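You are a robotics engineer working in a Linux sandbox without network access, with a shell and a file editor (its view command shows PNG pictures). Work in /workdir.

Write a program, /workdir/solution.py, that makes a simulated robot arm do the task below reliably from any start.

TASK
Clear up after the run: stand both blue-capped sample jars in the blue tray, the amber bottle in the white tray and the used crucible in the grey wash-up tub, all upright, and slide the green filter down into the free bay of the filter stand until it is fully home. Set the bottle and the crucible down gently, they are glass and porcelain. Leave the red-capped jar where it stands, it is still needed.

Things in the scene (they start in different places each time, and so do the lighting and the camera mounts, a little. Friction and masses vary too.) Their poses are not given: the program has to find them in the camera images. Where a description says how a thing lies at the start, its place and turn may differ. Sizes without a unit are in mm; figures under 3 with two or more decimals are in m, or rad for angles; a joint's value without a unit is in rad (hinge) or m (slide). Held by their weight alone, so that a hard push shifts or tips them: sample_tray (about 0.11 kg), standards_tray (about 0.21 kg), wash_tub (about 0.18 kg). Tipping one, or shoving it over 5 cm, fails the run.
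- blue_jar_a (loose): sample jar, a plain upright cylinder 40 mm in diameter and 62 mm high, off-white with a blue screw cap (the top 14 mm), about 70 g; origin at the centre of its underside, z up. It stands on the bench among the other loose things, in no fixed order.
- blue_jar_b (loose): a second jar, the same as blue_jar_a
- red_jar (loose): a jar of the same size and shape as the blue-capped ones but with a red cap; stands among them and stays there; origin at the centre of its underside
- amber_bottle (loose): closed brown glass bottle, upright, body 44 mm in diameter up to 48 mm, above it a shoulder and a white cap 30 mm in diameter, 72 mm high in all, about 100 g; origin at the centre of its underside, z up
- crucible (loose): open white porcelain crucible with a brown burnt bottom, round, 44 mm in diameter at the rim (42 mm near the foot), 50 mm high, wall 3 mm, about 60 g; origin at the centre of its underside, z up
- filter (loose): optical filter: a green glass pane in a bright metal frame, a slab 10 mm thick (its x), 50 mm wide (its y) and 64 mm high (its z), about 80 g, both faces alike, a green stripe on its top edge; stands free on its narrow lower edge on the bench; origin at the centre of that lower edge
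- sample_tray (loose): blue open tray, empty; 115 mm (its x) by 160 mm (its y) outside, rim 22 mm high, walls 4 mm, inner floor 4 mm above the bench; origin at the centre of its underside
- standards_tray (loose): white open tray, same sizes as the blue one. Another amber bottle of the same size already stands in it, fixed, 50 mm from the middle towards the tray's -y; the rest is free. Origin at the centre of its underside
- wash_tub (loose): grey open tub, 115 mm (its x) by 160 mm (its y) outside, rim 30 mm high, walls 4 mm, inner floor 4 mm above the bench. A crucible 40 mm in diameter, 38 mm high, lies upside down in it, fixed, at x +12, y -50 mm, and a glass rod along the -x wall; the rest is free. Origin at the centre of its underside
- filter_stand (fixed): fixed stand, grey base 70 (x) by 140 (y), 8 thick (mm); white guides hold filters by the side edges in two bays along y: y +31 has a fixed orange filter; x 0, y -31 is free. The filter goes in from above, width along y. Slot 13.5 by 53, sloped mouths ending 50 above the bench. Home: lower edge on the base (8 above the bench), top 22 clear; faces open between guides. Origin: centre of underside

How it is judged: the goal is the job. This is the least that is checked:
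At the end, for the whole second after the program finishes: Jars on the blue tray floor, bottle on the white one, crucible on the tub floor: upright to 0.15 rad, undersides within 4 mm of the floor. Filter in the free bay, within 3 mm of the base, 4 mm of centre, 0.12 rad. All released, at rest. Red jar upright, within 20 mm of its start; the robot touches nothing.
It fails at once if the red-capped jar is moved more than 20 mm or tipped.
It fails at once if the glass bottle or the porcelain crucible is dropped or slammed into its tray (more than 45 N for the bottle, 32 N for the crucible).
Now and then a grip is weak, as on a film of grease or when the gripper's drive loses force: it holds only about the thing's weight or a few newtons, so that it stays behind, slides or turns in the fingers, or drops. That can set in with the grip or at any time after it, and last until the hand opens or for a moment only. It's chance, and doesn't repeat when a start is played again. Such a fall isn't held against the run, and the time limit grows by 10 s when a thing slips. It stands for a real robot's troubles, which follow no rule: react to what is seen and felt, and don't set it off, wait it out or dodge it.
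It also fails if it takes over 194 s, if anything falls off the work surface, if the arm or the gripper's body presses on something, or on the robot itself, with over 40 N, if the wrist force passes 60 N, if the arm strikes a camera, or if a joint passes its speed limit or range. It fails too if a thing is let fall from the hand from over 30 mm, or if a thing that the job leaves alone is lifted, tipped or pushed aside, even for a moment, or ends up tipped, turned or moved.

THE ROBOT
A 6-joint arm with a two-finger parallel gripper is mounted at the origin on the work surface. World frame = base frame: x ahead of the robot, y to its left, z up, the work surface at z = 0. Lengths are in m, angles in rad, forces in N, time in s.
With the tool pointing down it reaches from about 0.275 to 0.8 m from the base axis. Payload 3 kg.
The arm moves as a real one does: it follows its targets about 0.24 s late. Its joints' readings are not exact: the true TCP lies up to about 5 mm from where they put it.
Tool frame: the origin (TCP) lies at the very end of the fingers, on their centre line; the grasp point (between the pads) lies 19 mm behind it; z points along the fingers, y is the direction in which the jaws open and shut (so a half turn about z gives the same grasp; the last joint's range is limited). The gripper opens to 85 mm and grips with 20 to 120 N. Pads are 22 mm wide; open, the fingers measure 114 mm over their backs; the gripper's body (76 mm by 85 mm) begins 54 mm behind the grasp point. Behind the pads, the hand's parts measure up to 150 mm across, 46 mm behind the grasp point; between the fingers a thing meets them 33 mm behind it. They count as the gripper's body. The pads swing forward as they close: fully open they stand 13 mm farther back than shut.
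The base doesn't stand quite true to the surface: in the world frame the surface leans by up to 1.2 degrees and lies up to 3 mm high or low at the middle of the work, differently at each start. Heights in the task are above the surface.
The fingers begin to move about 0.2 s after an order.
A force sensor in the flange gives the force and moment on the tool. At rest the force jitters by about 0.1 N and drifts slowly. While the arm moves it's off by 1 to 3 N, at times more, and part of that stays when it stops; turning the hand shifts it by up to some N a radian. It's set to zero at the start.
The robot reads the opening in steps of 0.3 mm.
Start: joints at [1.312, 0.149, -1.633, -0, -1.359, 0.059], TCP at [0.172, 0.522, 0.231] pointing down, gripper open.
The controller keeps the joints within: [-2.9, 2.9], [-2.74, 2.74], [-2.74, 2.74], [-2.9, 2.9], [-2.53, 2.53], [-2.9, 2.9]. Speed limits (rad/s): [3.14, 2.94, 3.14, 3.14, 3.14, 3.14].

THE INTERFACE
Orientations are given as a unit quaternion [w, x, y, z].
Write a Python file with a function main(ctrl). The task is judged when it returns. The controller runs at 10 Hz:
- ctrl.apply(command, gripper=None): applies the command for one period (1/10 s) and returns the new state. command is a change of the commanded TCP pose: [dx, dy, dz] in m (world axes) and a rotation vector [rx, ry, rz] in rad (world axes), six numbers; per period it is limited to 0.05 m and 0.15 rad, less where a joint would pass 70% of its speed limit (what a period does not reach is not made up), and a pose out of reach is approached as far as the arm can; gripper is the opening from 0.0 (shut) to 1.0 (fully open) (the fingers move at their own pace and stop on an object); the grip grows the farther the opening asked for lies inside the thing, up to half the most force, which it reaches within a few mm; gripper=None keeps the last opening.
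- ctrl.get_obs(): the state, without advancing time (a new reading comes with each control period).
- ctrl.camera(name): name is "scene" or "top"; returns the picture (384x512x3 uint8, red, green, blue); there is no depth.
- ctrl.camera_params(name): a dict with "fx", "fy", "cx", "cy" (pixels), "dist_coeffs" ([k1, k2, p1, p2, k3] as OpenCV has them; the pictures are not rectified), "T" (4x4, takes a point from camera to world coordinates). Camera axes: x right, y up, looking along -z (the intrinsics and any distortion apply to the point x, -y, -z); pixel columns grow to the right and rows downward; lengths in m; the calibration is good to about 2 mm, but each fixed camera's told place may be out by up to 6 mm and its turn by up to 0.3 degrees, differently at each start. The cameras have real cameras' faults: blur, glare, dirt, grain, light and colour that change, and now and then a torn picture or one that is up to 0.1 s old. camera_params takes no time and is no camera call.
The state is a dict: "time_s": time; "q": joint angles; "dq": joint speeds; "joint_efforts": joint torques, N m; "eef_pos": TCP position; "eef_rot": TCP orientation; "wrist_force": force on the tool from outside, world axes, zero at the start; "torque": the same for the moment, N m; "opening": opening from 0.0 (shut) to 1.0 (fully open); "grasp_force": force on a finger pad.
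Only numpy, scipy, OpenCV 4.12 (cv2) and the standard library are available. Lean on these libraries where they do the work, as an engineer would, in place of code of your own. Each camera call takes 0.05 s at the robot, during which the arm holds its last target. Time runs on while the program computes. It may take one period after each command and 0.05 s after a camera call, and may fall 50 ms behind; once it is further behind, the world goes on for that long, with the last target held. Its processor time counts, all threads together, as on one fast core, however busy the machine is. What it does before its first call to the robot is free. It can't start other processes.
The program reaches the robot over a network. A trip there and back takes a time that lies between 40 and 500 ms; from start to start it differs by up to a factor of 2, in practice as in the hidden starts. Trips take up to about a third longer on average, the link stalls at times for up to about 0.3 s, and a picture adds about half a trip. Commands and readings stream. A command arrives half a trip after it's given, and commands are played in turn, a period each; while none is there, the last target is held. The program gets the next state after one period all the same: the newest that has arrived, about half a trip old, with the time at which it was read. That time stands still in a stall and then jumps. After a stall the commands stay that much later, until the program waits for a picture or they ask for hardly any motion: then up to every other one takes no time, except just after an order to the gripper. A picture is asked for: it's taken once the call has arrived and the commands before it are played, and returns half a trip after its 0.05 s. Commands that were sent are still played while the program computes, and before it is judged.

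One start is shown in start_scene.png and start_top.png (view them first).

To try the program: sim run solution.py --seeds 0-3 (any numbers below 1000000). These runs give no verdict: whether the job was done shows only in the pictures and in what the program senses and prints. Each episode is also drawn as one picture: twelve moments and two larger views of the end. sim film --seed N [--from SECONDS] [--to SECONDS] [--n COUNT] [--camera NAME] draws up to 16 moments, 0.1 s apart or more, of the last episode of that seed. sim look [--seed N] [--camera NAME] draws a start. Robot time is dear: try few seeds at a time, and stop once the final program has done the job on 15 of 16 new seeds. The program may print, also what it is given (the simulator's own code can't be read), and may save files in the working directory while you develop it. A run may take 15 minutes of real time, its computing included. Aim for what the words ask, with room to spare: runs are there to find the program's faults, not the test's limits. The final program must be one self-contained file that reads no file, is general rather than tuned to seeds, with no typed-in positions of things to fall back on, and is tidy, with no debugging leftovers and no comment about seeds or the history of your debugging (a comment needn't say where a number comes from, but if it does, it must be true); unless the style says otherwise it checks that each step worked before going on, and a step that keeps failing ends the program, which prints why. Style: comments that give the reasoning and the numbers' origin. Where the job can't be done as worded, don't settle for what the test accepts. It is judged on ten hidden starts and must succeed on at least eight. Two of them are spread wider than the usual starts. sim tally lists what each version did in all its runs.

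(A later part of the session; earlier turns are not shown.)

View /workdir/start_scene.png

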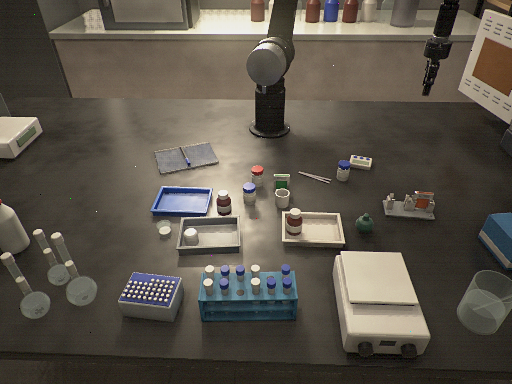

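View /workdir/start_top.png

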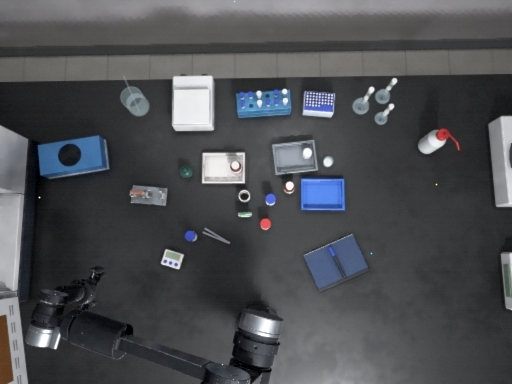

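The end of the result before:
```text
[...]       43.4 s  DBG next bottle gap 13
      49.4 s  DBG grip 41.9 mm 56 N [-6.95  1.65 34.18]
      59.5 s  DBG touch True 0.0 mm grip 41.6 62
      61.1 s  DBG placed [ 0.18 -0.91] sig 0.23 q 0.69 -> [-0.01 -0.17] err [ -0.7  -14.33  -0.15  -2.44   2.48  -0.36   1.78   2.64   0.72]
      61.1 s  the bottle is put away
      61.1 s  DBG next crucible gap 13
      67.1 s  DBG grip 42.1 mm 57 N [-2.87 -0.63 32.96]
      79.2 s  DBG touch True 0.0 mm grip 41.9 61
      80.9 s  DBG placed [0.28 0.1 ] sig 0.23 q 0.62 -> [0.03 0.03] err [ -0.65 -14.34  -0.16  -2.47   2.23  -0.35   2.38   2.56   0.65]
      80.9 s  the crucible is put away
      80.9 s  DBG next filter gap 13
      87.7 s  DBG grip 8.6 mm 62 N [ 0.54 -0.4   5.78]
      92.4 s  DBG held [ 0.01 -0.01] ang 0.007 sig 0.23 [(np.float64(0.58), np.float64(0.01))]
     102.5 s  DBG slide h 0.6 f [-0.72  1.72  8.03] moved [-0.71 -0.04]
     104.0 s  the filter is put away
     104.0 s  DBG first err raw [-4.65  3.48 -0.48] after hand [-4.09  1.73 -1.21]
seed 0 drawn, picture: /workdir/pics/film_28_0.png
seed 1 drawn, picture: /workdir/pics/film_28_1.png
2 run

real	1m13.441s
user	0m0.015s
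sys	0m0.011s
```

View /workdir/pics/film_28_0.png

```bash
cd /workdir; cat > lg.py <<'E'
import pickle,sys,glob,numpy as np
D=pickle.load(open(glob.glob(f'data/r_*{sys.argv[1]}.pkl')[0],'rb'));L=np.array(D['log'])
a,b=float(sys.argv[2]),float(sys.argv[3]);k=int(sys.argv[4]) if len(sys.argv)>4 else 1
for r in L[(L[:,0]>=a)&(L[:,0]<=b)][::k]:print(' '.join('%7.1f'%x for x in r[:12]))
E
python3 lg.py 56577 14.5 19; echo; python3 lg.py 56577 19 28 4; echo; python3 lg.py 56577 34.4 38;echo; python3 lg.py 56577 99 109 3; sim tally
```

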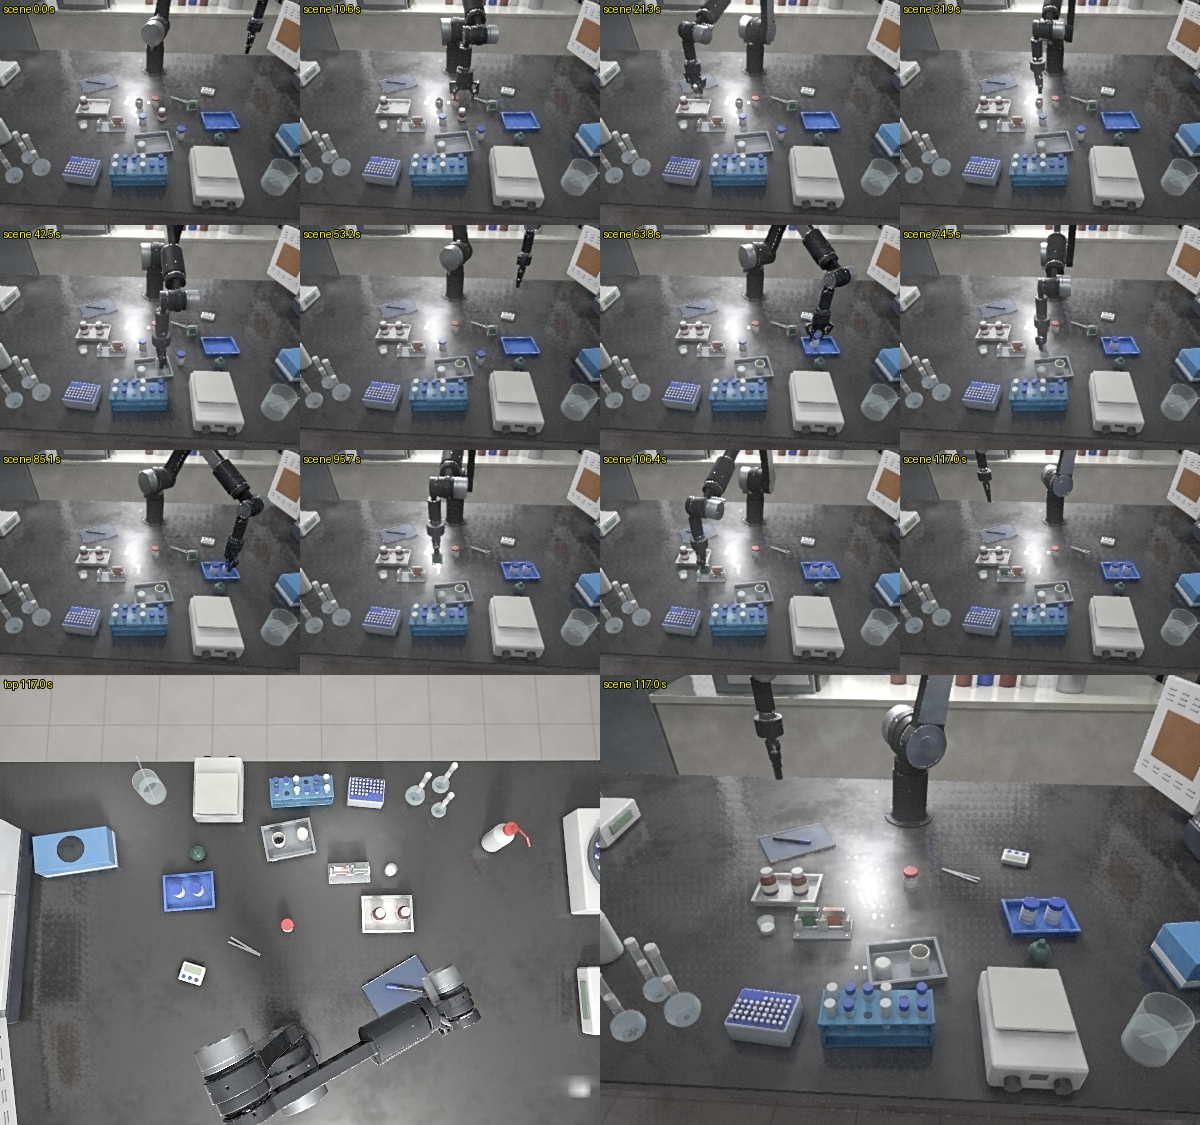

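```text
   14.6   522.2    52.4    85.4    -0.9     0.1     0.2    70.1     0.0     0.0     0.0    -5.6
   14.7   522.4    52.6    81.5    -0.5     0.1    -0.1    70.1     0.0     0.0     0.0    -5.6
   14.8   522.4    52.6    76.6    -0.7    -0.1     0.1    70.1     0.0     0.0     0.0    -5.6
   14.8   522.3    52.5    71.1    -0.8     0.1    -0.1    70.1     0.0     0.0     0.0    -5.6
   14.9   522.2    52.5    65.5    -0.9     0.3     0.0    70.1     0.0     0.0     0.0    -5.6
   15.1   522.3    52.5    60.0    -0.9    -0.5     1.1    70.1     0.0     0.0     0.0    -5.6
   15.2   522.3    52.4    54.4    -1.6     0.3     0.1    70.1     0.0     0.0     0.0    -5.6
   15.2   522.3    52.4    48.8    -0.3     0.5     0.3    70.1     0.0     0.0     0.0    -3.8
   15.3   522.3    52.3    43.2    -0.5    -0.2    -0.4    70.1     0.0     0.0     0.0    -1.9
   15.4   522.3    52.3    38.0    -0.3     0.8     0.3    70.1     0.0     0.0     0.0     0.0
   15.6   522.2    52.2    34.0    -0.8    -0.6    -0.5    70.1     0.0     0.0     0.0     0.0
   15.7   522.2    52.2    31.7     0.5    -0.1    -0.3    70.1     0.0     0.0     0.0     0.0
   15.8   522.3    52.2    30.8     0.4     0.4    -0.0    70.1     0.0     0.0     0.0     0.0
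   15.8   522.3    52.6    30.4    -0.5     0.6     0.2    70.1     0.0     0.0     0.0     0.0
   15.9   522.2    52.6    30.2    -0.5     0.8     0.1    70.1     0.0     0.0     0.0     0.0
   16.1   522.3    52.6    30.1    -0.7     0.7     0.1    70.1     0.0     0.0     0.0     0.0
   16.1   522.2    52.6    30.0    -0.6     0.6     0.0    70.1     0.0     0.0     0.0     0.0
   16.2   522.2    52.6    30.0    -0.5     0.7     0.1    70.1     0.0     0.0     0.0     0.0
   16.4   522.2    52.6    30.0    -0.6     0.8     0.3    70.1     0.0     0.0     0.0     0.0
   16.4   522.2    52.6    30.0    -0.7     0.7     0.0    65.7     0.0     0.0     0.0     0.0
   16.6   522.2    52.6    30.0    -0.7     0.9     0.2    61.7     0.0     0.0     0.0     0.0
   16.6   522.2    52.6    30.0    -0.7     0.8     0.2    57.6     0.0     0.0     0.0     0.0
   16.8   522.2    52.6    30.0    -0.5     0.8     0.4    53.3     0.2     0.0     0.0     0.0
   16.9   522.2    52.6    29.9    -0.4     0.8     0.4    49.2     0.2     0.0     0.0     1.0
   16.9   522.2    52.6    29.9    -0.0     0.1     0.2    44.9     0.2     0.0     0.0     0.0
   17.1   522.4    52.6    30.2    -5.9    -0.2    30.9    41.9    56.5     0.0     0.0     0.0
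   17.1   522.4    52.6    30.2    -6.1    -0.4    31.0    41.9    56.4     0.0     0.0     0.0
   17.2   522.3    52.6    30.2    -6.3     0.1    31.1    41.9    56.4     0.0     0.0     0.0
   17.4   522.4    52.6    30.2    -5.8    -0.1    31.0    41.9    56.4     0.0    -0.0     3.1
   17.4   522.3    52.6    30.2    -6.0    -0.1    31.2    41.9    56.4     0.0     0.0     6.2
   17.6   522.3    52.6    30.2    -5.8    -0.1    31.0    41.9    56.4     0.0     0.0     9.2
   17.6   522.2    52.6    30.4     0.5     0.0     0.9    41.6    60.3     0.0     0.0     9.2
   17.8   519.6    52.3    33.1    -1.1     0.8    -1.9    41.6    60.7     0.0     0.0     9.2
   17.9   517.3    52.0    40.3    -0.7     1.0    -2.7    41.6    60.7     0.0     0.0     9.2
   17.9   518.7    52.2    51.3    -0.8     1.3    -0.5    41.6    60.7     0.0     0.0     9.2
   18.1   520.9    52.7    62.8    -0.7     0.5    -1.0    41.6    60.7     0.0     0.0     9.2
   18.1   521.7    52.9    73.1    -1.0     0.1    -1.8    41.6    60.7     0.0     0.0     9.2
   18.2   521.9    53.0    82.6    -1.4    -0.4    -1.9    41.6    60.7     0.0     0.0     6.2
   18.4   522.0    53.1    91.9    -0.5     0.1    -1.2    41.6    60.7     0.0     0.0     3.1
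   18.4   522.3    52.6   100.7    -0.9     0.2    -0.8    41.6    60.7    -1.2    -5.6    -0.1
   18.6   522.5    52.6   107.2    -0.9     0.6    -0.6    41.6    60.7    -2.4   -11.3    -0.2
   18.6   522.0    52.4   111.0    -1.1     1.4    -2.0    41.6    60.7    -3.6   -16.9    -0.3
   18.8   522.3    48.7   113.9    -0.5     0.8    -1.2    41.6    60.7    -3.6   -16.9    -0.3
   18.9   523.1    39.1   116.7     0.3     1.1    -1.1    41.6    60.7    -3.6   -16.9    -0.3
   18.9   520.5    25.4   117.1     0.7     1.0    -1.8    41.6    60.7    -3.6   -16.9    -0.3

   19.1   516.8     9.7   116.8     1.0    -0.1    -1.3    41.6    60.7    -3.6   -16.9    -0.3
   19.4   502.1   -57.2   115.9     2.1     0.1    -0.7    42.4    35.4    -3.6   -16.9    -0.3
   19.9   487.2  -125.3   115.3     3.3    -3.5    -2.0    42.4    35.4    -3.6   -16.9    -0.3
   20.2   471.0  -192.2   114.4     4.4    -4.6    -1.4    42.4    35.4    -3.6   -16.9    -0.3
   20.6   457.6  -259.1   113.5     4.8    -7.6    -1.4    42.4    35.4     0.0     0.0     0.0
   21.1   450.6  -283.8   109.7     3.7    -7.7    -1.2    42.4    35.4     0.0     0.0     0.0
   21.4   449.9  -285.3   108.3     4.2    -7.1    -0.7    42.4    35.4     0.0     0.0     0.0
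   21.9   449.4  -285.3   105.9     4.4    -7.3    -0.1    42.4    35.4     0.0    -0.0    -9.3
   22.2   450.3  -286.0    74.3     3.1    -8.0    -1.0    42.4    35.4     0.0    -0.0    -3.1
   22.6   449.7  -285.9    53.5     3.8    -8.2    -1.2    42.4    35.4     0.0     0.0     0.0
   23.1   449.8  -285.9    52.3     4.0    -8.0    -0.7    42.4    35.4     0.0     0.0    -0.6
   23.4   449.7  -285.9    51.1     3.8    -7.7    -0.9    42.4    35.4     0.0     0.0    -0.5
   23.9   449.7  -285.9    49.0     4.2    -7.9    -1.1    42.4    35.4     0.0     0.0    -0.5
   24.2   449.7  -285.9    47.0     4.8    -7.9    -1.0    42.4    35.4     0.0     0.0    -0.5
   24.6   449.9  -285.5    44.9     3.6    -7.6    -0.5    42.4    35.4     0.0     0.0    -0.5
   25.1   449.9  -285.6    42.9     4.0    -7.9    -1.1    42.4    35.4     0.0     0.0    -0.5
   25.4   449.9  -285.5    40.8     4.2    -7.7    -1.0    42.4    35.4     0.0     0.0    -0.5
   25.9   449.9  -285.6    38.7     3.8    -7.9    -0.4    42.4    35.4     0.0     0.0    -0.5
   26.2   449.9  -285.6    36.7     4.1    -8.0    -0.5    42.4    35.4     0.0     0.0    -0.5
   26.6   449.9  -285.6    34.6     3.7    -8.3    -1.1    42.4    35.4     0.0     0.0    -0.5
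   26.9   449.8  -285.6    33.2     3.8    -8.3    -1.2    42.4    35.4     0.0     0.0    -0.3
   27.4   449.8  -285.6    31.1     4.4    -7.8    -1.0    42.4    35.4     0.0     0.0    -0.6
   27.9   450.3  -285.8    29.5     3.0    -6.9     3.6    42.4    35.4     0.0     0.0     0.0

   34.4   421.4   -73.6    25.8     1.1   -11.2     0.1    69.0     0.0     0.0     0.0     0.0
   34.5   421.5   -73.5    25.8     0.8   -10.6     0.5    69.0     0.0     0.0     0.0     0.0
   34.6   421.4   -73.1    25.7     1.2   -11.0     0.3    69.0     0.0     0.0     0.0     0.0
   34.7   421.4   -73.1    25.7     1.1   -10.7     0.5    65.2     0.0     0.0     0.0     0.0
   34.8   421.4   -73.1    25.7     1.1   -10.9     0.1    60.9     0.0     0.0     0.0     0.0
   34.9   421.4   -73.1    25.6     1.2   -10.9     0.0    56.9     0.0     0.0     0.0     0.0
   35.0   421.4   -73.1    25.6     1.2   -10.7     0.3    52.5     0.0     0.0     0.0     0.0
   35.1   421.4   -73.1    25.6     1.2   -10.7     0.0    48.5     0.0     0.0     0.0     1.0
   35.2   421.4   -73.1    25.6     1.1   -11.0     0.3    44.4     0.0     0.0     0.0     0.0
   35.3   421.7   -73.2    25.9    -1.4   -10.4    35.4    41.6    57.8     0.0     0.0     0.0
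   35.4   421.6   -73.2    25.9    -1.6   -10.6    34.1    41.6    57.7     0.0     0.0     0.0
   35.5   421.7   -73.2    25.9    -1.5   -10.6    34.1    41.6    57.7     0.0     0.0     0.0
   35.6   421.6   -73.2    25.9    -1.3   -10.6    34.3    41.6    57.7     0.0     0.0     3.1
   35.7   421.6   -73.2    25.9    -1.6   -10.8    33.8    41.6    57.7     0.0     0.0     6.1
   35.8   421.6   -73.2    25.9    -1.5   -10.6    34.2    41.6    57.7     0.0     0.0     9.2
   35.9   421.6   -73.1    26.0     3.7   -11.8    14.7    41.6    58.6     0.0     0.0     9.2
   36.0   419.6   -72.9    27.8     1.7   -10.7    -0.6    41.6    60.6     0.0     0.0     9.2
   36.1   416.9   -72.6    33.6     0.5   -10.4    -1.5    41.6    60.6     0.0     0.0     9.2
   36.2   417.2   -72.5    43.1    -0.1   -11.2    -1.8    41.6    60.6     0.0     0.0     9.2
   36.3   419.6   -72.7    54.3     0.4   -11.9    -1.1    41.6    60.6     0.0     0.0     9.2
   36.4   420.8   -72.8    64.6     0.3   -10.6    -1.1    41.6    60.6     0.0     0.0     9.2
   36.5   421.2   -72.8    74.1     1.7   -11.4    -0.9    41.6    60.6     0.0     0.0     6.1
   36.6   421.4   -72.7    83.4     0.8   -11.2    -1.8    41.6    60.6     0.0     0.0     3.1
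   36.7   421.5   -72.7    92.4     0.7   -10.8    -1.8    41.6    60.6     5.9     2.4     0.0
   36.8   421.7   -72.7    99.9     1.3   -11.2    -0.5    41.6    60.6    11.8     4.9     0.1
   36.9   422.3   -72.7   104.9     1.0   -10.4    -0.8    41.6    60.6    17.7     7.3     0.1
   37.0   426.2   -72.6   109.3     0.6   -12.2    -1.3    41.6    60.6    17.7     7.3     0.1
   37.1   435.3   -69.5   112.4    -0.2   -11.8    -0.1    41.6    60.6    17.7     7.3     0.1
   37.2   448.1   -64.0   112.3    -0.5   -11.9    -0.8    41.6    60.6    17.7     7.3     0.1
   37.3   463.3   -57.6   112.1     1.2   -10.8    -0.2    41.6    60.6    17.7     7.3     0.1
   37.4   480.0   -50.6   112.4     0.5   -11.6    -1.5    41.1    64.5    17.7     7.3     0.1
   37.5   497.2   -43.4   112.6     0.6   -12.2    -1.4    42.4     4.8    17.7     7.3     0.1
   37.6   514.7   -36.1   112.8    -0.4   -11.1    -0.7    40.9    64.9    17.7     7.3     0.1
   37.7   532.4   -28.8   112.9     0.6   -11.2    -0.1    40.9    64.9    17.7     7.3     0.1
   37.8   550.0   -21.4   113.1     0.0   -11.5    -0.4    40.9    64.9    17.7     7.3     0.1
   37.9   567.7   -14.1   113.2     0.5   -11.2    -0.1    40.9    64.9    17.7     7.3     0.1

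   99.2   595.7  -226.0   121.4    -1.7     0.5    -0.6     8.6    61.4     0.1     0.2     0.0
   99.5   595.7  -226.0   120.9    -1.7     0.5    -0.5     8.6    61.4     0.0     0.0    -6.0
   99.8   596.0  -225.7   110.5    -2.1    -0.3    -0.5     8.6    61.4     0.0     0.0    -2.0
  100.1   595.8  -225.7    99.0    -2.2     0.3    -0.7     8.6    61.4     0.0     0.0     0.0
  100.4   596.0  -225.8    97.7    -2.2     0.0    -1.0     8.6    61.4     0.0     0.0     0.0
  100.7   596.0  -225.8    97.3    -2.5     0.3    -0.5     8.6    61.4     0.0     0.0    -0.6
  101.0   596.0  -225.8    95.8    -2.2     0.3    -0.3     8.6    61.4     0.0     0.0    -0.6
  101.3   596.0  -225.8    94.4    -1.9     0.1    -0.7     8.6    61.4     0.0     0.0    -0.5
  101.6   595.9  -225.8    92.9    -1.3     0.2    -0.4     8.6    61.4     0.0     0.0    -0.5
  101.9   596.0  -225.8    91.5    -1.8     0.3    -0.7     8.6    61.4     0.0     0.0    -0.5
  102.2   596.0  -225.8    90.0    -2.0     0.2    -0.5     8.6    61.4     0.0     0.0    -0.5
  102.5   596.0  -225.8    88.6    -2.0     0.4    -0.7     8.6    61.4     0.0     0.0    -0.5
  102.8   596.1  -225.6    87.2    -2.8     0.7    -0.4     8.6    61.4     0.0     0.0    -0.5
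  103.1   596.3  -225.0    85.7    -2.6     0.3    -0.3     8.6    61.4     0.0     0.0    -0.4
  103.4   596.3  -225.0    84.2    -2.7     0.2    -0.9     8.6    61.4     0.0     0.0    -0.5
  103.7   596.3  -225.4    82.9    -2.4    -0.7    -0.5     8.6    61.5     0.0     0.0    -0.4
  104.0   596.2  -225.4    81.5    -2.2    -1.1    -0.2     8.6    61.5    -0.0    -0.0    -0.5
  104.3   596.2  -225.4    80.0    -1.7    -0.5    -0.6     8.6    61.5     0.0    -0.0    -1.1
  104.6   596.2  -225.4    78.0    -1.6    -1.4    -0.2     8.6    61.5     0.0    -0.1    -0.6
  104.9   596.3  -225.4    75.7    -2.4    -0.7    -0.6     8.6    61.5     0.0     0.0    -0.8
  105.2   596.4  -225.4    73.2    -2.3     0.3    -0.1     8.6    61.5     0.0     0.0    -0.8
  105.5   596.4  -225.4    70.8    -2.0    -0.2    -0.5     8.6    61.5     0.0     0.0    -0.8
  105.8   596.4  -225.5    68.4    -2.2     0.7    -0.7     8.6    61.5     0.0     0.0    -0.8
  106.1   596.4  -225.5    66.1    -2.5     0.8    -0.7     8.6    61.5     0.0     0.0    -0.8
  106.4   596.1  -226.2    63.6    -2.6     0.6    -0.2     8.6    61.5     0.0     0.0    -0.8
  106.7   596.2  -226.0    61.3    -2.5     0.5    -0.0     8.6    61.5     0.0     0.0    -0.8
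  107.0   596.2  -226.1    58.8    -2.5     0.1    -0.0     8.6    61.5     0.0     0.0    -0.8
  107.3   596.2  -226.0    56.4    -2.2     0.2    -0.7     8.6    61.5     0.0     0.0     0.0
  107.6   596.1  -226.1    54.6    -2.6     0.2     0.3     8.6    61.5     0.0     0.0    -0.6
  107.9   596.2  -226.1    53.3    -2.4     0.4    -0.2     8.6    61.5     0.0     0.0    -0.5
  108.2   596.2  -226.0    51.8    -2.7    -0.3     0.4     8.6    61.5     0.0     0.0    -0.4
  108.5   596.5  -226.2    51.6    -4.7     1.5    14.7     8.6    63.5    -0.1     0.0     0.0
  108.8   596.7  -226.3    51.6    -5.1     1.1    16.4     8.6    63.8     0.0     0.0     0.0
version 1, grab.py: 2 runs, on seeds 0-1; peak wrist force 0 N, highest fall 0 mm, largest shift of a thing to be left alone 0 mm
version 2, grab.py: 22 runs, on seeds 2-23; peak wrist force 0 N, highest fall 0 mm, largest shift of a thing to be left alone 0 mm
version 3, exp.py: 1 runs, on seeds 0; peak wrist force 20 N, highest fall 0 mm, largest shift of a thing to be left alone 0 mm
version 4, exp.py: 1 runs, on seeds 8; peak wrist force 1 N, highest fall 0 mm, largest shift of a thing to be left alone 0 mm
version 5, dev.py: 2 runs, on seeds 0-1; peak wrist force 35 N, highest fall 0 mm, largest shift of a thing to be left alone 0 mm
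The program as it stands hasn't run.
```

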